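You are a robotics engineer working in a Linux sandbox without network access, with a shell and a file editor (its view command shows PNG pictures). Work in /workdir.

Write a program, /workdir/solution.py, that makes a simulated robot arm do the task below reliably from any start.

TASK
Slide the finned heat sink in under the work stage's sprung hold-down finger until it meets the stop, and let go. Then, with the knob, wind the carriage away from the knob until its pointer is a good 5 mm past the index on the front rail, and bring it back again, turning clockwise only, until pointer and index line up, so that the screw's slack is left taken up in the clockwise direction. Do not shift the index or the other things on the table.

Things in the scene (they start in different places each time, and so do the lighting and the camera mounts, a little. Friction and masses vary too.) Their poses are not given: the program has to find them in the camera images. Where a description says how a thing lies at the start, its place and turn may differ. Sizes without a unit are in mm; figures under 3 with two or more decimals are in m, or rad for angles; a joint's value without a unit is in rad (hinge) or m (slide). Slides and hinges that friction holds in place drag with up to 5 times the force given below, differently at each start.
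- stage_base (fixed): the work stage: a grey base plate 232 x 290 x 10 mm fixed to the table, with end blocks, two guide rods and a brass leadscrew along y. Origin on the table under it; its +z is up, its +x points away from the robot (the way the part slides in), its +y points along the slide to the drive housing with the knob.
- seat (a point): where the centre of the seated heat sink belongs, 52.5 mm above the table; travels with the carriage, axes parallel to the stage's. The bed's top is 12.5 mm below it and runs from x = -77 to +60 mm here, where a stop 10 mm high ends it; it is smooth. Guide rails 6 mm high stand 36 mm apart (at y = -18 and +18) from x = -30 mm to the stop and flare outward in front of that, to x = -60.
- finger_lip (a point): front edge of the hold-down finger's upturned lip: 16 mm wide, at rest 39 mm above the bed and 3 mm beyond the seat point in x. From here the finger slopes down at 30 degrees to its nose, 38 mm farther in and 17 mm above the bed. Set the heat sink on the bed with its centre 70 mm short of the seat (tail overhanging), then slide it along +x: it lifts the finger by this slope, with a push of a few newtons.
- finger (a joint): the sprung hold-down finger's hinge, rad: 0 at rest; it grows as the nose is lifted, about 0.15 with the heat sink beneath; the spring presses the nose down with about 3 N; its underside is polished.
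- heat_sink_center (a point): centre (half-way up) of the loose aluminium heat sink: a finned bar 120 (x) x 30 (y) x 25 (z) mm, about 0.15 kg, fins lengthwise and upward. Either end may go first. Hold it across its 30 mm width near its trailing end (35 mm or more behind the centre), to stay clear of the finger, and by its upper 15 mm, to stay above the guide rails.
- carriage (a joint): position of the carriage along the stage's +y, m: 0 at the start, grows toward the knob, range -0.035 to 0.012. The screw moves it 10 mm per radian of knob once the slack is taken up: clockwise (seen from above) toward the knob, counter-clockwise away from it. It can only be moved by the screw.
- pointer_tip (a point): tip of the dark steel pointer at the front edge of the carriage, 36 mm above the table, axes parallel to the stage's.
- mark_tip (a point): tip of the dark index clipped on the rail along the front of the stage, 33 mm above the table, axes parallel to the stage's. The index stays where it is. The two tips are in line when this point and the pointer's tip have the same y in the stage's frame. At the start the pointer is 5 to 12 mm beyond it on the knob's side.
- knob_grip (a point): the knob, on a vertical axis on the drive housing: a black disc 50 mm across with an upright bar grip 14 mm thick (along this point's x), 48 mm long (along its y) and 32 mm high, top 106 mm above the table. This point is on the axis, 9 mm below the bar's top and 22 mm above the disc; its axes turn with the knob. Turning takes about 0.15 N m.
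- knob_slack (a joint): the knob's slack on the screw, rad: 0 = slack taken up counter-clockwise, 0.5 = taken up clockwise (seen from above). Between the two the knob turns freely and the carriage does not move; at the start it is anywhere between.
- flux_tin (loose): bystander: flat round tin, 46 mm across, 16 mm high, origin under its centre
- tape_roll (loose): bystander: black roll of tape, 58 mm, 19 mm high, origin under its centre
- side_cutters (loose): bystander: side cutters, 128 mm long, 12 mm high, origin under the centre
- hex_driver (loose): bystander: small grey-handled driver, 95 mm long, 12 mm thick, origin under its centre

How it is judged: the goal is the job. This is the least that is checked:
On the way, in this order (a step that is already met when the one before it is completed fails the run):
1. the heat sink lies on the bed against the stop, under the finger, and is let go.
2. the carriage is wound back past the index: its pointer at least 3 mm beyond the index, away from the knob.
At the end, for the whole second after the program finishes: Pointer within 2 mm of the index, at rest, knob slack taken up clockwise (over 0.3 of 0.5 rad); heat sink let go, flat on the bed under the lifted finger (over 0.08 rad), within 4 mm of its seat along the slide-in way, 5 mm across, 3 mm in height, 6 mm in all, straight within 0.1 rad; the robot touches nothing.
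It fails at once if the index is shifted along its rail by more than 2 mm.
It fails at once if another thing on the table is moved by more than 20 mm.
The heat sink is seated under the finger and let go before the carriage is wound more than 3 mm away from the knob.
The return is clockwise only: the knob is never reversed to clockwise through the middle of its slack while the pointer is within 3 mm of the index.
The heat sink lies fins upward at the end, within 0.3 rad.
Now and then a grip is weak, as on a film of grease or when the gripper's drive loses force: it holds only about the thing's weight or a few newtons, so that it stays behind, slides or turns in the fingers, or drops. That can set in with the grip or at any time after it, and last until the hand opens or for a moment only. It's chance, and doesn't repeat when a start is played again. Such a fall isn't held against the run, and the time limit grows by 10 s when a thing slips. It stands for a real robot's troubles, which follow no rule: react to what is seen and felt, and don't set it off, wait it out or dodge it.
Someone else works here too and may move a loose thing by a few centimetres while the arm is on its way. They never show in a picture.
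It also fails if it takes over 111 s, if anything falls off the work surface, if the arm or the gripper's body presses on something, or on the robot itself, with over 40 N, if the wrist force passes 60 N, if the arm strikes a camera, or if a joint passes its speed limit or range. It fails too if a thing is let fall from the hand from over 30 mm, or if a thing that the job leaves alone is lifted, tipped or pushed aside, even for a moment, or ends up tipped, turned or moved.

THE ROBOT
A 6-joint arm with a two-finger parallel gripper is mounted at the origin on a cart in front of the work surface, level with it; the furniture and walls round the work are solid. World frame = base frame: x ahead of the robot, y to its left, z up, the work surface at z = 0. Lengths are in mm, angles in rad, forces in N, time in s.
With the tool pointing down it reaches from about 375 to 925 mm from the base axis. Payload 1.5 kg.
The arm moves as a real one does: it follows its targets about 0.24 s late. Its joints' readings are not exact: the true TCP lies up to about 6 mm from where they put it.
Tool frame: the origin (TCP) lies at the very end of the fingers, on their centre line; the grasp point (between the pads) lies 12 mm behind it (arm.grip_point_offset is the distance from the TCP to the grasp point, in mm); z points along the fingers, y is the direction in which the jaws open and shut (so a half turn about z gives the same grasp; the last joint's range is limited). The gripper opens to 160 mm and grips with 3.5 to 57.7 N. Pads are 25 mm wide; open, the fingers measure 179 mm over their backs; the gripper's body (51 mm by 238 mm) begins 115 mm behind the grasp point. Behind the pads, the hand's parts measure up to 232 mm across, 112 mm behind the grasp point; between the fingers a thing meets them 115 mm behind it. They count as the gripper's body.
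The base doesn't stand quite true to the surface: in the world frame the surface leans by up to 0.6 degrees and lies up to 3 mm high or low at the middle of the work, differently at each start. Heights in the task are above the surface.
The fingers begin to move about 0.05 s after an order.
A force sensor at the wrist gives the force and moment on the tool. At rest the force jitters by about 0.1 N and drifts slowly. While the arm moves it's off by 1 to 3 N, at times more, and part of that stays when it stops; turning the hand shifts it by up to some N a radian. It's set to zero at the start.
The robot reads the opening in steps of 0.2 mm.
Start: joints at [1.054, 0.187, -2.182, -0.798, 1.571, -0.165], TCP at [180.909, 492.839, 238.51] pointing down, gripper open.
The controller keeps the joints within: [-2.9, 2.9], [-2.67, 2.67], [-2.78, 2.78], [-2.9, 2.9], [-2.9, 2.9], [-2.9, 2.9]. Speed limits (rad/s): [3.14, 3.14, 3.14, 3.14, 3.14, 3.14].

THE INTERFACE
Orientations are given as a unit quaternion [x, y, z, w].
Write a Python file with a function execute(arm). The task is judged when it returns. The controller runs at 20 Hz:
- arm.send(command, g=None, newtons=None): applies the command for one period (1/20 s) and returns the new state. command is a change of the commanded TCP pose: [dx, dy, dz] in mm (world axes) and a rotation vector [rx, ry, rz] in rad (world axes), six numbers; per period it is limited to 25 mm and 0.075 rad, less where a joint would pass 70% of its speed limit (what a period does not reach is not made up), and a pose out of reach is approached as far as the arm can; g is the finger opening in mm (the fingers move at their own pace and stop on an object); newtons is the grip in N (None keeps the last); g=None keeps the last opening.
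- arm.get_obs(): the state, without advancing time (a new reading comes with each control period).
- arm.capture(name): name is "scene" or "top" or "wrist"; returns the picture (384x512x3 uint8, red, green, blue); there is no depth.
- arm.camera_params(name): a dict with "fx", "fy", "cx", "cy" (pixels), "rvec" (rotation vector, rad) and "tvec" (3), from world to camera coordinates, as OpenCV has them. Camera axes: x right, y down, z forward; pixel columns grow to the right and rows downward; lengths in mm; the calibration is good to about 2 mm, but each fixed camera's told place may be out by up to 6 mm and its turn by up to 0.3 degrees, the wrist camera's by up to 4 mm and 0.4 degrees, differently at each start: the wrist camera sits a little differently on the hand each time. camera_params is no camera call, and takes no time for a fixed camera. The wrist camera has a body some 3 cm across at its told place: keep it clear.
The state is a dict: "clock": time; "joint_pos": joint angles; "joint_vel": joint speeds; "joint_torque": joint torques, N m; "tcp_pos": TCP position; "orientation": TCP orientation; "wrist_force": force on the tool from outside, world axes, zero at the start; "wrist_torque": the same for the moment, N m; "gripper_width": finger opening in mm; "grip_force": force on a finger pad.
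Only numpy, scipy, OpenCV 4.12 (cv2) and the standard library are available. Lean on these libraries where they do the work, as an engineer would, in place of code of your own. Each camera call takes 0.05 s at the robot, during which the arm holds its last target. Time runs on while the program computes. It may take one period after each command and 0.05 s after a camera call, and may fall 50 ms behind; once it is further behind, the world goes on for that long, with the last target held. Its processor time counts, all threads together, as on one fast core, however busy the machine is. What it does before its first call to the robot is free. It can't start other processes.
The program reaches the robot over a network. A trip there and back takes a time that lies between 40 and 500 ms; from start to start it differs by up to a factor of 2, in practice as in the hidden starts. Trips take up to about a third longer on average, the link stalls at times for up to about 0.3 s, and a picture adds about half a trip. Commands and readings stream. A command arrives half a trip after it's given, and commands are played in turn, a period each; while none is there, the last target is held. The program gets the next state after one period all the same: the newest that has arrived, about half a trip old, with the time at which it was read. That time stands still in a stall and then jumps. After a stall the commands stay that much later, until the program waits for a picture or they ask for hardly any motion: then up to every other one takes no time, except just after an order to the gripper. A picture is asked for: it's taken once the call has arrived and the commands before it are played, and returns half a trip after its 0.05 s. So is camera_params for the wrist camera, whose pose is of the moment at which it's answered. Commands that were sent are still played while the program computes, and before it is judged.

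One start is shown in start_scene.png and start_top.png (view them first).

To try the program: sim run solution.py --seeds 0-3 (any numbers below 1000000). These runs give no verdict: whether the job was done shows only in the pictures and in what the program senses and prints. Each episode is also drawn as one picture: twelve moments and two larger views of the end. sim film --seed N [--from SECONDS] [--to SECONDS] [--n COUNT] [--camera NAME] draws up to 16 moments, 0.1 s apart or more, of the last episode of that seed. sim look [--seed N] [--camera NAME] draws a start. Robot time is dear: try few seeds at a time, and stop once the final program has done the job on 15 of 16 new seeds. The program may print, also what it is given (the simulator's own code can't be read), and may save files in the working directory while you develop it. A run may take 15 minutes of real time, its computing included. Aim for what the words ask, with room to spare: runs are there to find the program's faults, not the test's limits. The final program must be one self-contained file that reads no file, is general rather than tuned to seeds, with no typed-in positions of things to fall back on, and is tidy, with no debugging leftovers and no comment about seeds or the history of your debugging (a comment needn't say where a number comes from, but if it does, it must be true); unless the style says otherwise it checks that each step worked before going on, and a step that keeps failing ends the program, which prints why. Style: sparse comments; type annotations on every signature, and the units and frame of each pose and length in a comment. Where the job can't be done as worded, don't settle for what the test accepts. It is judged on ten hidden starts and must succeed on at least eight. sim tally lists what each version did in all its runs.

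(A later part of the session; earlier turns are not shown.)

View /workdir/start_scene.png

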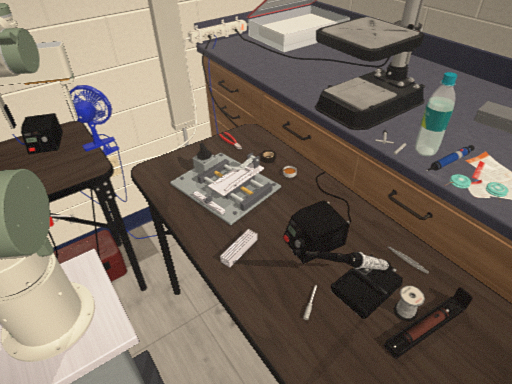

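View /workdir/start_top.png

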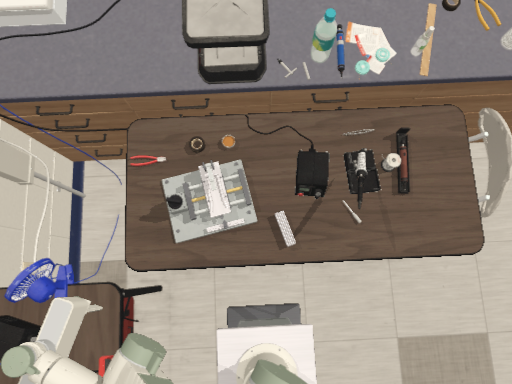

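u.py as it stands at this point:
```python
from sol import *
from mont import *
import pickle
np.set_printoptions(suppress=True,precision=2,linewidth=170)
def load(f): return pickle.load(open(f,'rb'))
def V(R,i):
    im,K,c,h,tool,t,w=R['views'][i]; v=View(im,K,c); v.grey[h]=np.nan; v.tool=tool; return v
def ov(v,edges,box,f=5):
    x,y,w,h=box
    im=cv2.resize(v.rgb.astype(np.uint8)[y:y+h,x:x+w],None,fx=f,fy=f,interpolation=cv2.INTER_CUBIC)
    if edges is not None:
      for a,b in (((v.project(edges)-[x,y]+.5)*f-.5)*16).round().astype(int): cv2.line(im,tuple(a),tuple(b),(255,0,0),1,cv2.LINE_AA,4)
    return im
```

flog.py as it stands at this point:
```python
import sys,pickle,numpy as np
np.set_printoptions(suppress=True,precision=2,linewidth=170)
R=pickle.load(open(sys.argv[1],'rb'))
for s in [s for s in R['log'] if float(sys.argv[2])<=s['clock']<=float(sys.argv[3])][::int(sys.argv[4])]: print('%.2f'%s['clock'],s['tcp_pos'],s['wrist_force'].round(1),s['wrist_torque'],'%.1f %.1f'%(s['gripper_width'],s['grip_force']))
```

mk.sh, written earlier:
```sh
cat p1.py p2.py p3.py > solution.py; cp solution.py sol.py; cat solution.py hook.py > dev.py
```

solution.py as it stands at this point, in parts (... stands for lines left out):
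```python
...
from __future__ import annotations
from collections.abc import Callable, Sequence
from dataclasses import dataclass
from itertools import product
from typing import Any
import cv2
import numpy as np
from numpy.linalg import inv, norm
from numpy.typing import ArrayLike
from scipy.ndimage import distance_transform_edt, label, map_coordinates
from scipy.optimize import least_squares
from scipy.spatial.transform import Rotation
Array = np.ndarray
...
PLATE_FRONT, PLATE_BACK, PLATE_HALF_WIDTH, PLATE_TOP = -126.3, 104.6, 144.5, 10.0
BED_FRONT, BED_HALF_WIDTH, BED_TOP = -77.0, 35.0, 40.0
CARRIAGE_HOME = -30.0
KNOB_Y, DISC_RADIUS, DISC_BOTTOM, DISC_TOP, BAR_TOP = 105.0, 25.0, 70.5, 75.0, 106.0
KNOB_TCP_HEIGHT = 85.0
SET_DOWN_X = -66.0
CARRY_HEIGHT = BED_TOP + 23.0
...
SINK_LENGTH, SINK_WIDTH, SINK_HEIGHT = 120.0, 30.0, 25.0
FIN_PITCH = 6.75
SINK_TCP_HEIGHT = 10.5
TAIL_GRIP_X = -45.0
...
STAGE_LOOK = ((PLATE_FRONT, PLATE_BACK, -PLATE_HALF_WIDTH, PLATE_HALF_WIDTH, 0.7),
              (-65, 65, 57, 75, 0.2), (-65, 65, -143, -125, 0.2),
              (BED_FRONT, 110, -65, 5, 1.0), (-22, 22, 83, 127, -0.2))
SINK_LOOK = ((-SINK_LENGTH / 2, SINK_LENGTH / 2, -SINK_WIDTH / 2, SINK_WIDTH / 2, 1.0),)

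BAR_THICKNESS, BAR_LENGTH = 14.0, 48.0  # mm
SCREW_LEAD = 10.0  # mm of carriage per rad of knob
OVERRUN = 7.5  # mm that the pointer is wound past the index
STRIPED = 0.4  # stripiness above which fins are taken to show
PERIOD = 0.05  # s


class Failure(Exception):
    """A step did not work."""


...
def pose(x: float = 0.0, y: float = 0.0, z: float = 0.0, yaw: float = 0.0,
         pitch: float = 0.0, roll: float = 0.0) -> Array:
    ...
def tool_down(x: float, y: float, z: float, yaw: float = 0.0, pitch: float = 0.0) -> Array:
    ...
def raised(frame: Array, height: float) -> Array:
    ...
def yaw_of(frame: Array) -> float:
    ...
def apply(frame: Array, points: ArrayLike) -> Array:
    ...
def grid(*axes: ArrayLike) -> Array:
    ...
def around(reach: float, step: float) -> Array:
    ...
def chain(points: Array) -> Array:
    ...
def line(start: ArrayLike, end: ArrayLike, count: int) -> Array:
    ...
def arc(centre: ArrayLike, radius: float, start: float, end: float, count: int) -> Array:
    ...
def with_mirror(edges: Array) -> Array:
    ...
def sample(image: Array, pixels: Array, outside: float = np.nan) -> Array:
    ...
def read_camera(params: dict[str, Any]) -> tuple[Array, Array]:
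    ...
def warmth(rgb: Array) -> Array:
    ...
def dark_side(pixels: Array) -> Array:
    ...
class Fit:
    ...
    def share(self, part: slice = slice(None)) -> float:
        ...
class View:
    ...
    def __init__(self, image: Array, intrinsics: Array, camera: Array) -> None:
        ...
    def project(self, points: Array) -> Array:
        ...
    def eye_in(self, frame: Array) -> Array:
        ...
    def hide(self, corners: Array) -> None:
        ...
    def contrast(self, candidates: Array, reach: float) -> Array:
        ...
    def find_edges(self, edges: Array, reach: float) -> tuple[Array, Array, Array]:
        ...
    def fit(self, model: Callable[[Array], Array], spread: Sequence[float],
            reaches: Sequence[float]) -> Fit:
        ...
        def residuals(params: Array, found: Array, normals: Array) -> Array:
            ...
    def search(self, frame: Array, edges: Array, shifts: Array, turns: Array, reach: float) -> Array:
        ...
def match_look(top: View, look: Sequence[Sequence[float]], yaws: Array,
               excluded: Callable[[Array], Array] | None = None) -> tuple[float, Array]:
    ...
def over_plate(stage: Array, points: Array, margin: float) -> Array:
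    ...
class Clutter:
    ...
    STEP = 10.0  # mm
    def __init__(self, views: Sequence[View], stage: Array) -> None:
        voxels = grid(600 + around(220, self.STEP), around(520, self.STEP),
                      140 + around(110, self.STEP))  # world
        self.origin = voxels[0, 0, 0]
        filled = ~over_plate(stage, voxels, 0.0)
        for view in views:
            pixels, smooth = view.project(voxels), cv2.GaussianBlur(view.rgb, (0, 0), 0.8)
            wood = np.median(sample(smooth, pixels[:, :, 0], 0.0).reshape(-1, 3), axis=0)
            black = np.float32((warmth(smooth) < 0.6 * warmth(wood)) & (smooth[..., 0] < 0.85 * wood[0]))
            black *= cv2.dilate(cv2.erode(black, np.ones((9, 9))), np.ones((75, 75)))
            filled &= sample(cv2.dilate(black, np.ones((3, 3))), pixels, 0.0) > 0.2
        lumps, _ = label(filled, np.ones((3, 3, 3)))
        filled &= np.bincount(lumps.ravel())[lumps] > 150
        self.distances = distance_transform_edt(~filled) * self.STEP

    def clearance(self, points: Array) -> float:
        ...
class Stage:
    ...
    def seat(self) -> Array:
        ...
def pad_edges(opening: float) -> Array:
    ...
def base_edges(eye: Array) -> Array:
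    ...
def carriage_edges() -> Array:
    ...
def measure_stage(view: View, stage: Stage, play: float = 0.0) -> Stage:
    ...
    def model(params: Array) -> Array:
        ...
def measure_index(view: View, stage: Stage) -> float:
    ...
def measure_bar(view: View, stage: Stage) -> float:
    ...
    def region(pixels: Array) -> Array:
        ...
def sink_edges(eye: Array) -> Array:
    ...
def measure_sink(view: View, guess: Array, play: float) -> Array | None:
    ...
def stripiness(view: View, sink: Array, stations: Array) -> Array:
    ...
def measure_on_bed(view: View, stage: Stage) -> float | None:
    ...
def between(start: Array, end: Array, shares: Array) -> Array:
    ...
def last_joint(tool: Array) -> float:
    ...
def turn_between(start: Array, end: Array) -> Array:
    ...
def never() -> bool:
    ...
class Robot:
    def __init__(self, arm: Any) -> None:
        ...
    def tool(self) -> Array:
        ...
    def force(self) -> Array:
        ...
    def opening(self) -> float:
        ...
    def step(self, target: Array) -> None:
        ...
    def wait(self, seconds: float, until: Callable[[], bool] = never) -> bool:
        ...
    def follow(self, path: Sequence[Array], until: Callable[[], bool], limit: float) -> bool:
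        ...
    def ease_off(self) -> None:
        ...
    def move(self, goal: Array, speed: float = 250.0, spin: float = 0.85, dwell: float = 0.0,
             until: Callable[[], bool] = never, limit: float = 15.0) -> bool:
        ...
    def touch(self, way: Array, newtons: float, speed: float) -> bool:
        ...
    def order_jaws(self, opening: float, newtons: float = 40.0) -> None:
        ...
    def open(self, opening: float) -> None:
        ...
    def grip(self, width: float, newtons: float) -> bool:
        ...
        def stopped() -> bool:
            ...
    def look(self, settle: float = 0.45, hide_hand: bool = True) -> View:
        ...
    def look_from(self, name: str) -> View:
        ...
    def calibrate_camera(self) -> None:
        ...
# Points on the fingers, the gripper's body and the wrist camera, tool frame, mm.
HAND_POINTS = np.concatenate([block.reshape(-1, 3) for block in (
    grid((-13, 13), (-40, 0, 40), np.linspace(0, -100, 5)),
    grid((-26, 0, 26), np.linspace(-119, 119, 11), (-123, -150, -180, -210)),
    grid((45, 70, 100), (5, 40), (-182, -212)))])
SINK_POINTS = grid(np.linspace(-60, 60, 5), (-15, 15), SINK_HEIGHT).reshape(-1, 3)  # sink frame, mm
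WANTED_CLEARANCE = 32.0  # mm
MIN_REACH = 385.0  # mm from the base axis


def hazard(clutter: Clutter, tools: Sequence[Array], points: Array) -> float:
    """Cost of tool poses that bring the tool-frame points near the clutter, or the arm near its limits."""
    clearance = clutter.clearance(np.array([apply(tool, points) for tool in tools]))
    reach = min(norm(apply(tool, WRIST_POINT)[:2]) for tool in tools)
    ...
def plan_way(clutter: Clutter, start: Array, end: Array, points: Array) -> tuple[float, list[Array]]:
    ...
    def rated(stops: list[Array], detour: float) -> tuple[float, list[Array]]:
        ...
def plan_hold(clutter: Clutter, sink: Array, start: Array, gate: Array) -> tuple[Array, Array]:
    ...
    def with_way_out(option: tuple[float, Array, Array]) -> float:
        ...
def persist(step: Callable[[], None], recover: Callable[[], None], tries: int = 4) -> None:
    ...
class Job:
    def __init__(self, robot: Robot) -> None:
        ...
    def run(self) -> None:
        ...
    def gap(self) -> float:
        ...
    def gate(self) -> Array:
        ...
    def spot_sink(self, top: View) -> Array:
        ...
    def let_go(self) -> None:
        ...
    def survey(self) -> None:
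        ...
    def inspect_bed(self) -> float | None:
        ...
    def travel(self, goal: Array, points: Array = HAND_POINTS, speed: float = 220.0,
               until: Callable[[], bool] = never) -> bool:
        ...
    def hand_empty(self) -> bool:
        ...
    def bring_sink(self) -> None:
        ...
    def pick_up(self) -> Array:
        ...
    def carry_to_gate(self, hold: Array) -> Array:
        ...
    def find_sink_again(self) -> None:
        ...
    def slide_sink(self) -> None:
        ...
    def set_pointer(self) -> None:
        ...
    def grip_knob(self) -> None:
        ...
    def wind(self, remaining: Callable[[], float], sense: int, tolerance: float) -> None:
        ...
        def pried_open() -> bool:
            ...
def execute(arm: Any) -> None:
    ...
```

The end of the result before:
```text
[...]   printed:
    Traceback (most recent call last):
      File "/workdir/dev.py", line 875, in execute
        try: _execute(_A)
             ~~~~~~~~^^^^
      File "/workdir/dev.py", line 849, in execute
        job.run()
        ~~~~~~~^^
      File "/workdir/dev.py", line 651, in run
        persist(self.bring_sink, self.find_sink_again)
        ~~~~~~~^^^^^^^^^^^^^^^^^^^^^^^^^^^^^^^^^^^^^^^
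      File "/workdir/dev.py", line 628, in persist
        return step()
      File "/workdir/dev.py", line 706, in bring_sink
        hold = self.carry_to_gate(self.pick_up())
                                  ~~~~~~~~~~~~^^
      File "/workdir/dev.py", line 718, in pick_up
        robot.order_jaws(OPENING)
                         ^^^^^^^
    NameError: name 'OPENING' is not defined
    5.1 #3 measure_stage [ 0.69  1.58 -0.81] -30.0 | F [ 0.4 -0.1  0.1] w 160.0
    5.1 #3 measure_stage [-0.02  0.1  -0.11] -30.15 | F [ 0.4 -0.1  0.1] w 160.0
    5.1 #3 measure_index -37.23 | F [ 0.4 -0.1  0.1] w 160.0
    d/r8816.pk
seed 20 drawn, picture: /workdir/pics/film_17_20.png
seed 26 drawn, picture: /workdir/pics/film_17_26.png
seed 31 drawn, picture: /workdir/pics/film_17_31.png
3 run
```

```bash
cd /workdir; python3 - <<'E'
s=open('p1.py').read()
if 'OPENING =' not in s:
    s=s.replace("PERIOD = 0.05","BEST_SIGHT_YAW = -0.7  # rad, stage frame: the hand on the knob then sees the whole carriage\nOPENING = 52.0  # mm between the pads when reaching for something\nPERIOD = 0.05")
    s=s.replace("        self.origin = voxels[0, 0, 0]\n","        self.origin, self.stage = voxels[0, 0, 0], stage\n")
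    open('p1.py','w').write(s)
    s=open('p2.py').read()
    s=s.replace("MIN_REACH = 385.0  # mm from the base axis","WRIST_POINT = (0.0, 0.0, -400.0)  # tool frame, mm\nMIN_REACH = 385.0  # mm from the base axis to the wrist")
    open('p2.py','w').write(s)
E
cat > chk.py <<'E'
import symtable,builtins,sys
src=open('solution.py').read(); t=symtable.symtable(src,'s','exec')
top={s.get_name() for s in t.get_symbols() if s.is_assigned() or s.is_imported() or s.is_namespace()}; used=set()
def go(t):
    for s in t.get_symbols():
        if s.is_referenced() and s.is_global(): used.add(s.get_name())
    for c in t.get_children(): go(c)
go(t); bad=used-top-set(dir(builtins)); print('undefined',bad,'unused',top-used); sys.exit(bool(bad))
E
echo "python3 chk.py" >> mk.sh; sh mk.sh && sim run dev.py --seeds 31,26,20 | tee out.txt
```

```text
undefined set() unused {'Any', 'execute', 'Sequence', 'ArrayLike', 'annotations', 'Array', 'Callable'}
seed 31: stopped at 8.64 s: the force at the wrist passed 60 N (8.64 s, 0.55 s of it while the program computed)
  peaks (forces smoothed over 0.04 s; joint_speed as a share of its limit): {'wrist_N': 60.26, 'joint_speed': 0.29}; upsets: ['heat_sink was moved 18 mm at 7.1 s']
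  printed:
    5.5 #3 measure_stage [ 0.27  1.51 -0.83] -30.0 | F [-0.1 -0.1 -0. ] w 160.0
    5.5 #3 measure_stage [ 0.03 -0.06  0.03] -29.9 | F [-0.1 -0.1 -0. ] w 160.0
    5.5 #3 measure_index -35.13 | F [-0.1 -0.1 -0. ] w 160.0
    6.6 #3 plan_hold 0.0 -0.0 -1.08 0.0 | F [-0.3  0.6 -0.2] w 52.5
    d/r3359.pk
seed 26: ran (49.68 s, 0.76 s of it while the program computed)
  peaks (forces smoothed over 0.04 s; joint_speed as a share of its limit): {'wrist_N': 54.12, 'joint_speed': 0.43}
  printed:
    5.3 #3 measure_stage [-0.58  1.47 -3.24] -30.0 | F [ 0.   0.2 -0.1] w 160.0
    5.3 #3 measure_stage [-0.03  0.1  -0.17] -30.14 | F [ 0.   0.2 -0.1] w 160.0
    5.3 #3 measure_index -38.5 | F [ 0.   0.2 -0.1] w 160.0
    6.4 #3 plan_hold -30.0 -0.25 0.24 32.88 | F [0.8 0.5 0.2] w 52.5
    9.7 #4 measure_sink [ 456.3  -323.2     1.42] [ 6.35 -8.97  1.42] 0.63 | F [-0.  -0.  -0.2] w 52.0
    9.7 #4 plan_hold -30.0 -0.25 0.27 30.88 | F [-0.  -0.  -0.2] w 52.0
    11.1 #5 measure_sink [ 455.24 -322.87    0.85] [-0.94  0.61 -0.57] 0.74 | F [ 0.   0.1 -0.1] w 52.0
    18.1 #6 measure_sink [520.31  28.96  59.76] [-0.33 -0.36 -0.58] 0.81 | F [ 0.  -0.  -1.9] w 29.8
    22.7 #6 touch True 11.5 | F [-0.6 -0.3  2.5] w 29.8
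    25.2 #7 measure_stage [ 0.11 -0.19 -0.98] -29.85 | F [-0.   0.  -0.1] w 52.0
    25.2 #7 measure_on_bed -66.0  | F [-0.   0.  -0.1] w 52.0
    26.4 #8 measure_stage [-0.35  0.5   0.39] -29.91 | F [-0.1 -0.2 -0.1] w 52.0
    26.4 #8 measure_on_bed -89.0  | F [-0.1 -0.2 -0.1] w 52.0
    Trying again: the hand met a force of 34 N
    34.8 #9 measure_stage [-0.96 -0.15  0.39] -29.89 | F [ 0.1  0.  -0.1] w 52.0
    34.8 #9 measure_on_bed -39.0  | F [ 0.1  0.  -0.1] w 52.0
    Trying again: the hand did not close on the heat sink's tail
    40.1 #10 measure_stage [ 0.56  0.22 -0.1 ] -29.93 | F [ 0.   0.1 -0.1] w 52.0
    40.1 #10 measure_on_bed -50.0  | F [ 0.   0.1 -0.1] w 52.0
    Trying again: the hand did not close on the heat sink's tail
    45.3 #11 measure_stage [ 0.29 -0.02  0.24] -29.85 | F [0.2 0.1 0.1] w 52.0
    45.3 #11 measure_on_bed -50.0  | F [0.2 0.1 0.1] w 52.0
    Stopped: the hand did not close on the heat sink's tail
    d/r4777.pk
seed 20: ran (63.08 s, 0.8 s of it while the program computed)
  peaks (forces smoothed over 0.04 s; joint_speed as a share of its limit): {'wrist_N': 20.66, 'joint_speed': 0.47}; upsets: ['heat_sink was moved 26 mm at 7.6 s']
  printed:
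    5.1 #3 measure_stage [ 0.7   1.58 -0.81] -30.0 | F [0.3 0.  0.1] w 160.0
    5.1 #3 measure_stage [-0.02  0.1  -0.11] -30.15 | F [0.3 0.  0.1] w 160.0
    5.1 #3 measure_index -37.22 | F [0.3 0.  0.1] w 160.0
    6.2 #3 plan_hold -15.0 0.5 -2.06 30.61 | F [0.3 0.7 1.3] w 52.3
    10.5 #4 measure_sink [ 415.09 -309.46    3.43] [ -6.5  -27.19   3.43] 0.46 | F [ 0.  -0.7 -0. ] w 52.0
    10.5 #4 plan_hold 0.0 0.25 -2.04 42.19 | F [ 0.  -0.7 -0. ] w 52.0
    12.0 #5 measure_sink [ 414.16 -308.02    2.51] [-0.86 -1.48 -0.92] 0.9 | F [ 0.  -0.9 -0.1] w 52.0
    20.3 #6 measure_sink [522.35   6.81  63.62] [-1.08  0.1   0.18] 0.77 | F [ 0.3  0.1 -1.4] w 29.8
    25.1 #6 touch True 12.35 | F [-0.4 -0.1  1.9] w 29.8
    27.6 #7 measure_stage [-0.41 -0.07  1.15] -29.84 | F [ 0.4 -0.1 -0.1] w 52.0
    27.6 #7 measure_on_bed -65.0  | F [ 0.4 -0.1 -0.1] w 52.0
    28.7 #8 measure_stage [ 0.54 -0.   -1.18] -29.87 | F [ 0.7 -0.1 -0.1] w 52.0
    28.7 #8 measure_on_bed -65.0  | F [ 0.7 -0.1 -0.1] w 52.0
    37.2 #8 touch True 5.1 | F [-6.4 -0.9 -0.7] w 30.0
    39.8 #9 measure_stage [-1.59  0.19 -0.12] -29.86 | F [ 0.3 -0.1 -0.2] w 52.0
    39.8 #9 measure_on_bed 2.0  | F [ 0.3 -0.1 -0.2] w 52.0
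    42.2 #10 measure_stage [ 4.41 -0.87  1.98] -29.55 | F [ 0.1 -0.3 -0.1] w 104.1
    42.2 #10 measure_bar -1.75 | F [ 0.1 -0.3 -0.1] w 104.1
    46.1 #11 measure_stage [-1.01 -0.34 -1.52] -30.02 | F [ 0.3 -0.6  0.2] w 52.0
    51.0 #12 measure_stage [-0.32 -0.18  0.61] -42.5 | F [-3.  -1.7  5.7] w 13.8
    52.5 #13 measure_stage [ 0.13 -0.13  0.06] -44.69 | F [-3.  -1.5  5.9] w 13.8
    54.7 #14 measure_stage [-0.24  0.28 -0.31] -43.44 | F [-2.5 -1.7  5.4] w 13.8
    56.6 #15 measure_stage [ 0.09  0.21 -0.31] -38.52 | F [-2.2 -1.8  5.5] w 13.8
    58.0 #16 measure_stage [ 0.12  0.02 -0.02] -37.26 | F [-2.2 -1.8  5.5] w 13.8
    61.6 #17 measure_stage [-1.9   0.69 -0.31] -37.2 | F [ 0.5 -0.1 -0.2] w 104.1
    61.6 #17 measure_index -37.19 | F [ 0.5 -0.1 -0.2] w 104.1
    Done: heat sink seated, pointer -0.0 mm from the index
    d/r8816.pk
seed 20 drawn, picture: /workdir/pics/film_20_20.png
seed 26 drawn, picture: /workdir/pics/film_20_26.png
seed 31 drawn, picture: /workdir/pics/film_20_31.png
3 run
```

```bash
cd /workdir; cp d/r3359.pk d/s31.pk; cp d/r4777.pk d/s26.pk; cp d/r8816.pk d/s20.pk; cat > tb.py <<'E'
from u import *
import sys
ims=[]
for f in sys.argv[1:]:
    R=load(f)
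    for i,seat in R['bed']:
        v=V(R,i); xs=np.arange(70,-150,-.25)
        im=sample(v.rgb,v.project(apply(seat,grid(xs,np.arange(30,-30,-.25),25)[:,:,0])),0).astype(np.uint8).copy()
        st=np.arange(70.,-150,-1); s=stripiness(v,seat,st)
        cv2.polylines(im,[np.c_[s*60,(70-st)*4].astype(np.int32)],False,(255,0,0)); cv2.line(im,(int(60*STRIPED),0),(int(60*STRIPED),880),(0,0,255))
        x=measure_on_bed(v,Stage(seat@pose(z=-40),0.)); cv2.putText(im,'%s %d %s'%(f[2:-3],i,x if x is None else round(x,1)),(30,20),0,.6,(255,0,0),2)
        if x is not None: cv2.line(im,(180,int((130-x)*4)),(240,int((130-x)*4)),(0,255,0))
        ims.append(im)
mont(ims,8)
E
python3 tb.py d/s26.pk d/s20.pk; python3 flog.py d/s26.pk 29.5 33 2
```

View /workdir/m.png

View /workdir/pics/film_20_31.png

```text
29.50 [443.34 181.35  47.11] [-0.7  0.1  0.5] [0.03 0.12 0.01] 28.6 20.0
29.57 [443.66 181.29  47.21] [-0.4 -0.1  0.4] [-0.02  0.13  0.01] 28.6 20.0
29.70 [444.15 181.39  47.18] [-0.4 -0.2  0.4] [-0.03  0.12 -0.01] 28.6 20.0
29.75 [444.42 181.44  47.13] [-0.4 -0.2  0.5] [-0.03  0.12  0.  ] 28.6 20.0
29.75 [444.42 181.44  47.13] [-0.4 -0.2  0.5] [-0.03  0.12  0.  ] 28.6 20.0
29.99 [446.81 181.96  46.97] [-0.7 -0.1  1.1] [-0.04  0.13  0.  ] 28.6 20.0
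30.10 [448.5  182.29  46.94] [-0.8 -0.2  1.2] [-0.03  0.13  0.  ] 28.6 20.0
30.18 [449.71 182.39  46.98] [-0.4 -0.1  1.1] [-0.01  0.12  0.01] 28.6 20.0
30.30 [451.   182.35  46.82] [-1.   0.   1.4] [-0.01  0.16  0.01] 28.6 20.0
30.40 [452.9  182.44  46.84] [-0.8 -0.1  1.5] [-0.02  0.16  0.  ] 28.6 20.0
30.48 [454.9  182.59  46.88] [-0.9 -0.2  2. ] [-0.02  0.16  0.  ] 28.6 20.0
30.60 [457.95 182.89  46.91] [-1.2 -0.3  2.5] [-0.02  0.18 -0.  ] 28.6 20.0
30.70 [460.87 183.2   47.02] [-1.  -0.3  2.2] [-0.02  0.19 -0.  ] 28.6 20.0
30.78 [463.48 183.49  47.12] [-0.7 -0.1  2.4] [-0.03  0.19  0.  ] 28.6 20.0
30.88 [466.42 183.82  47.22] [-0.9 -0.4  1.9] [-0.02  0.17 -0.  ] 28.6 20.0
30.98 [470.   184.21  47.23] [-1.1  0.   1.7] [-0.03  0.16 -0.01] 28.6 20.0
31.10 [474.08 184.76  47.2 ] [-3.1 -0.2  5.3] [-0.12  0.75 -0.01] 28.6 20.1
31.18 [476.41 185.19  47.17] [-3.9 -0.6  6.9] [-0.11  0.93 -0.01] 28.6 20.1
31.29 [480.51 185.69  47.15] [-5.  -0.2  7.9] [-0.15  1.15 -0.01] 28.6 20.1
31.38 [483.4  186.11  47.11] [-6.4 -0.3  9.2] [-0.17  1.38 -0.01] 28.6 20.1
31.49 [487.74 186.69  47.2 ] [-4.6 -0.1  6.9] [-0.08  0.89 -0.  ] 28.6 20.1
31.58 [491.49 186.92  47.18] [-3.1 -0.5  5.5] [-0.07  0.64 -0.  ] 28.6 20.0
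31.68 [494.85 187.3   47.2 ] [-3.1 -0.5  6. ] [-0.07  0.67  0.  ] 28.6 20.0
31.78 [498.65 187.75  47.19] [-3.  -0.3  6.8] [-0.07  0.68 -0.01] 28.6 20.0
31.90 [502.59 188.19  47.19] [-2.8 -0.   6.7] [-0.06  0.67 -0.01] 28.6 20.0
31.98 [505.02 188.47  47.19] [-3.  -0.1  6.6] [-0.07  0.69  0.  ] 28.6 20.0
32.10 [506.97 188.7   46.86] [-20.8  -4.2  26.9] [-1.    4.78 -0.03] 28.8 20.2
32.20 [507.95 188.72  46.32] [-21.9  -4.1  25.6] [-1.12  4.91 -0.04] 29.3 20.0
32.27 [509.02 188.86  45.91] [-24.7  -4.8  27.4] [-1.25  5.63 -0.04] 29.5 20.0
32.36 [510.36 188.98  45.23] [-24.6  -5.   25.9] [-1.24  5.71 -0.04] 29.8 20.0
32.50 [512.17 189.2   44.49] [-30.   -6.6  30.9] [-1.51  7.09  0.04] 29.8 23.0
32.60 [512.94 189.29  44.21] [-34.8  -8.   35.7] [-1.62  8.    0.12] 29.8 27.7
32.69 [513.03 189.43  44.16] [-33.8  -7.5  35.2] [-1.57  8.06  0.08] 29.5 48.3
32.79 [515.8  188.99  46.16] [2.8 0.2 1.7] [-0.03 -0.27 -0.  ] 37.8 0.0
32.84 [513.23 188.91  45.87] [-0.2 -0.1  0.4] [-0.02  0.03  0.  ] 46.2 0.0
32.98 [508.79 188.    45.61] [ 0.  -0.2 -0.3] [-0.03  0.01  0.01] 51.8 0.0
```

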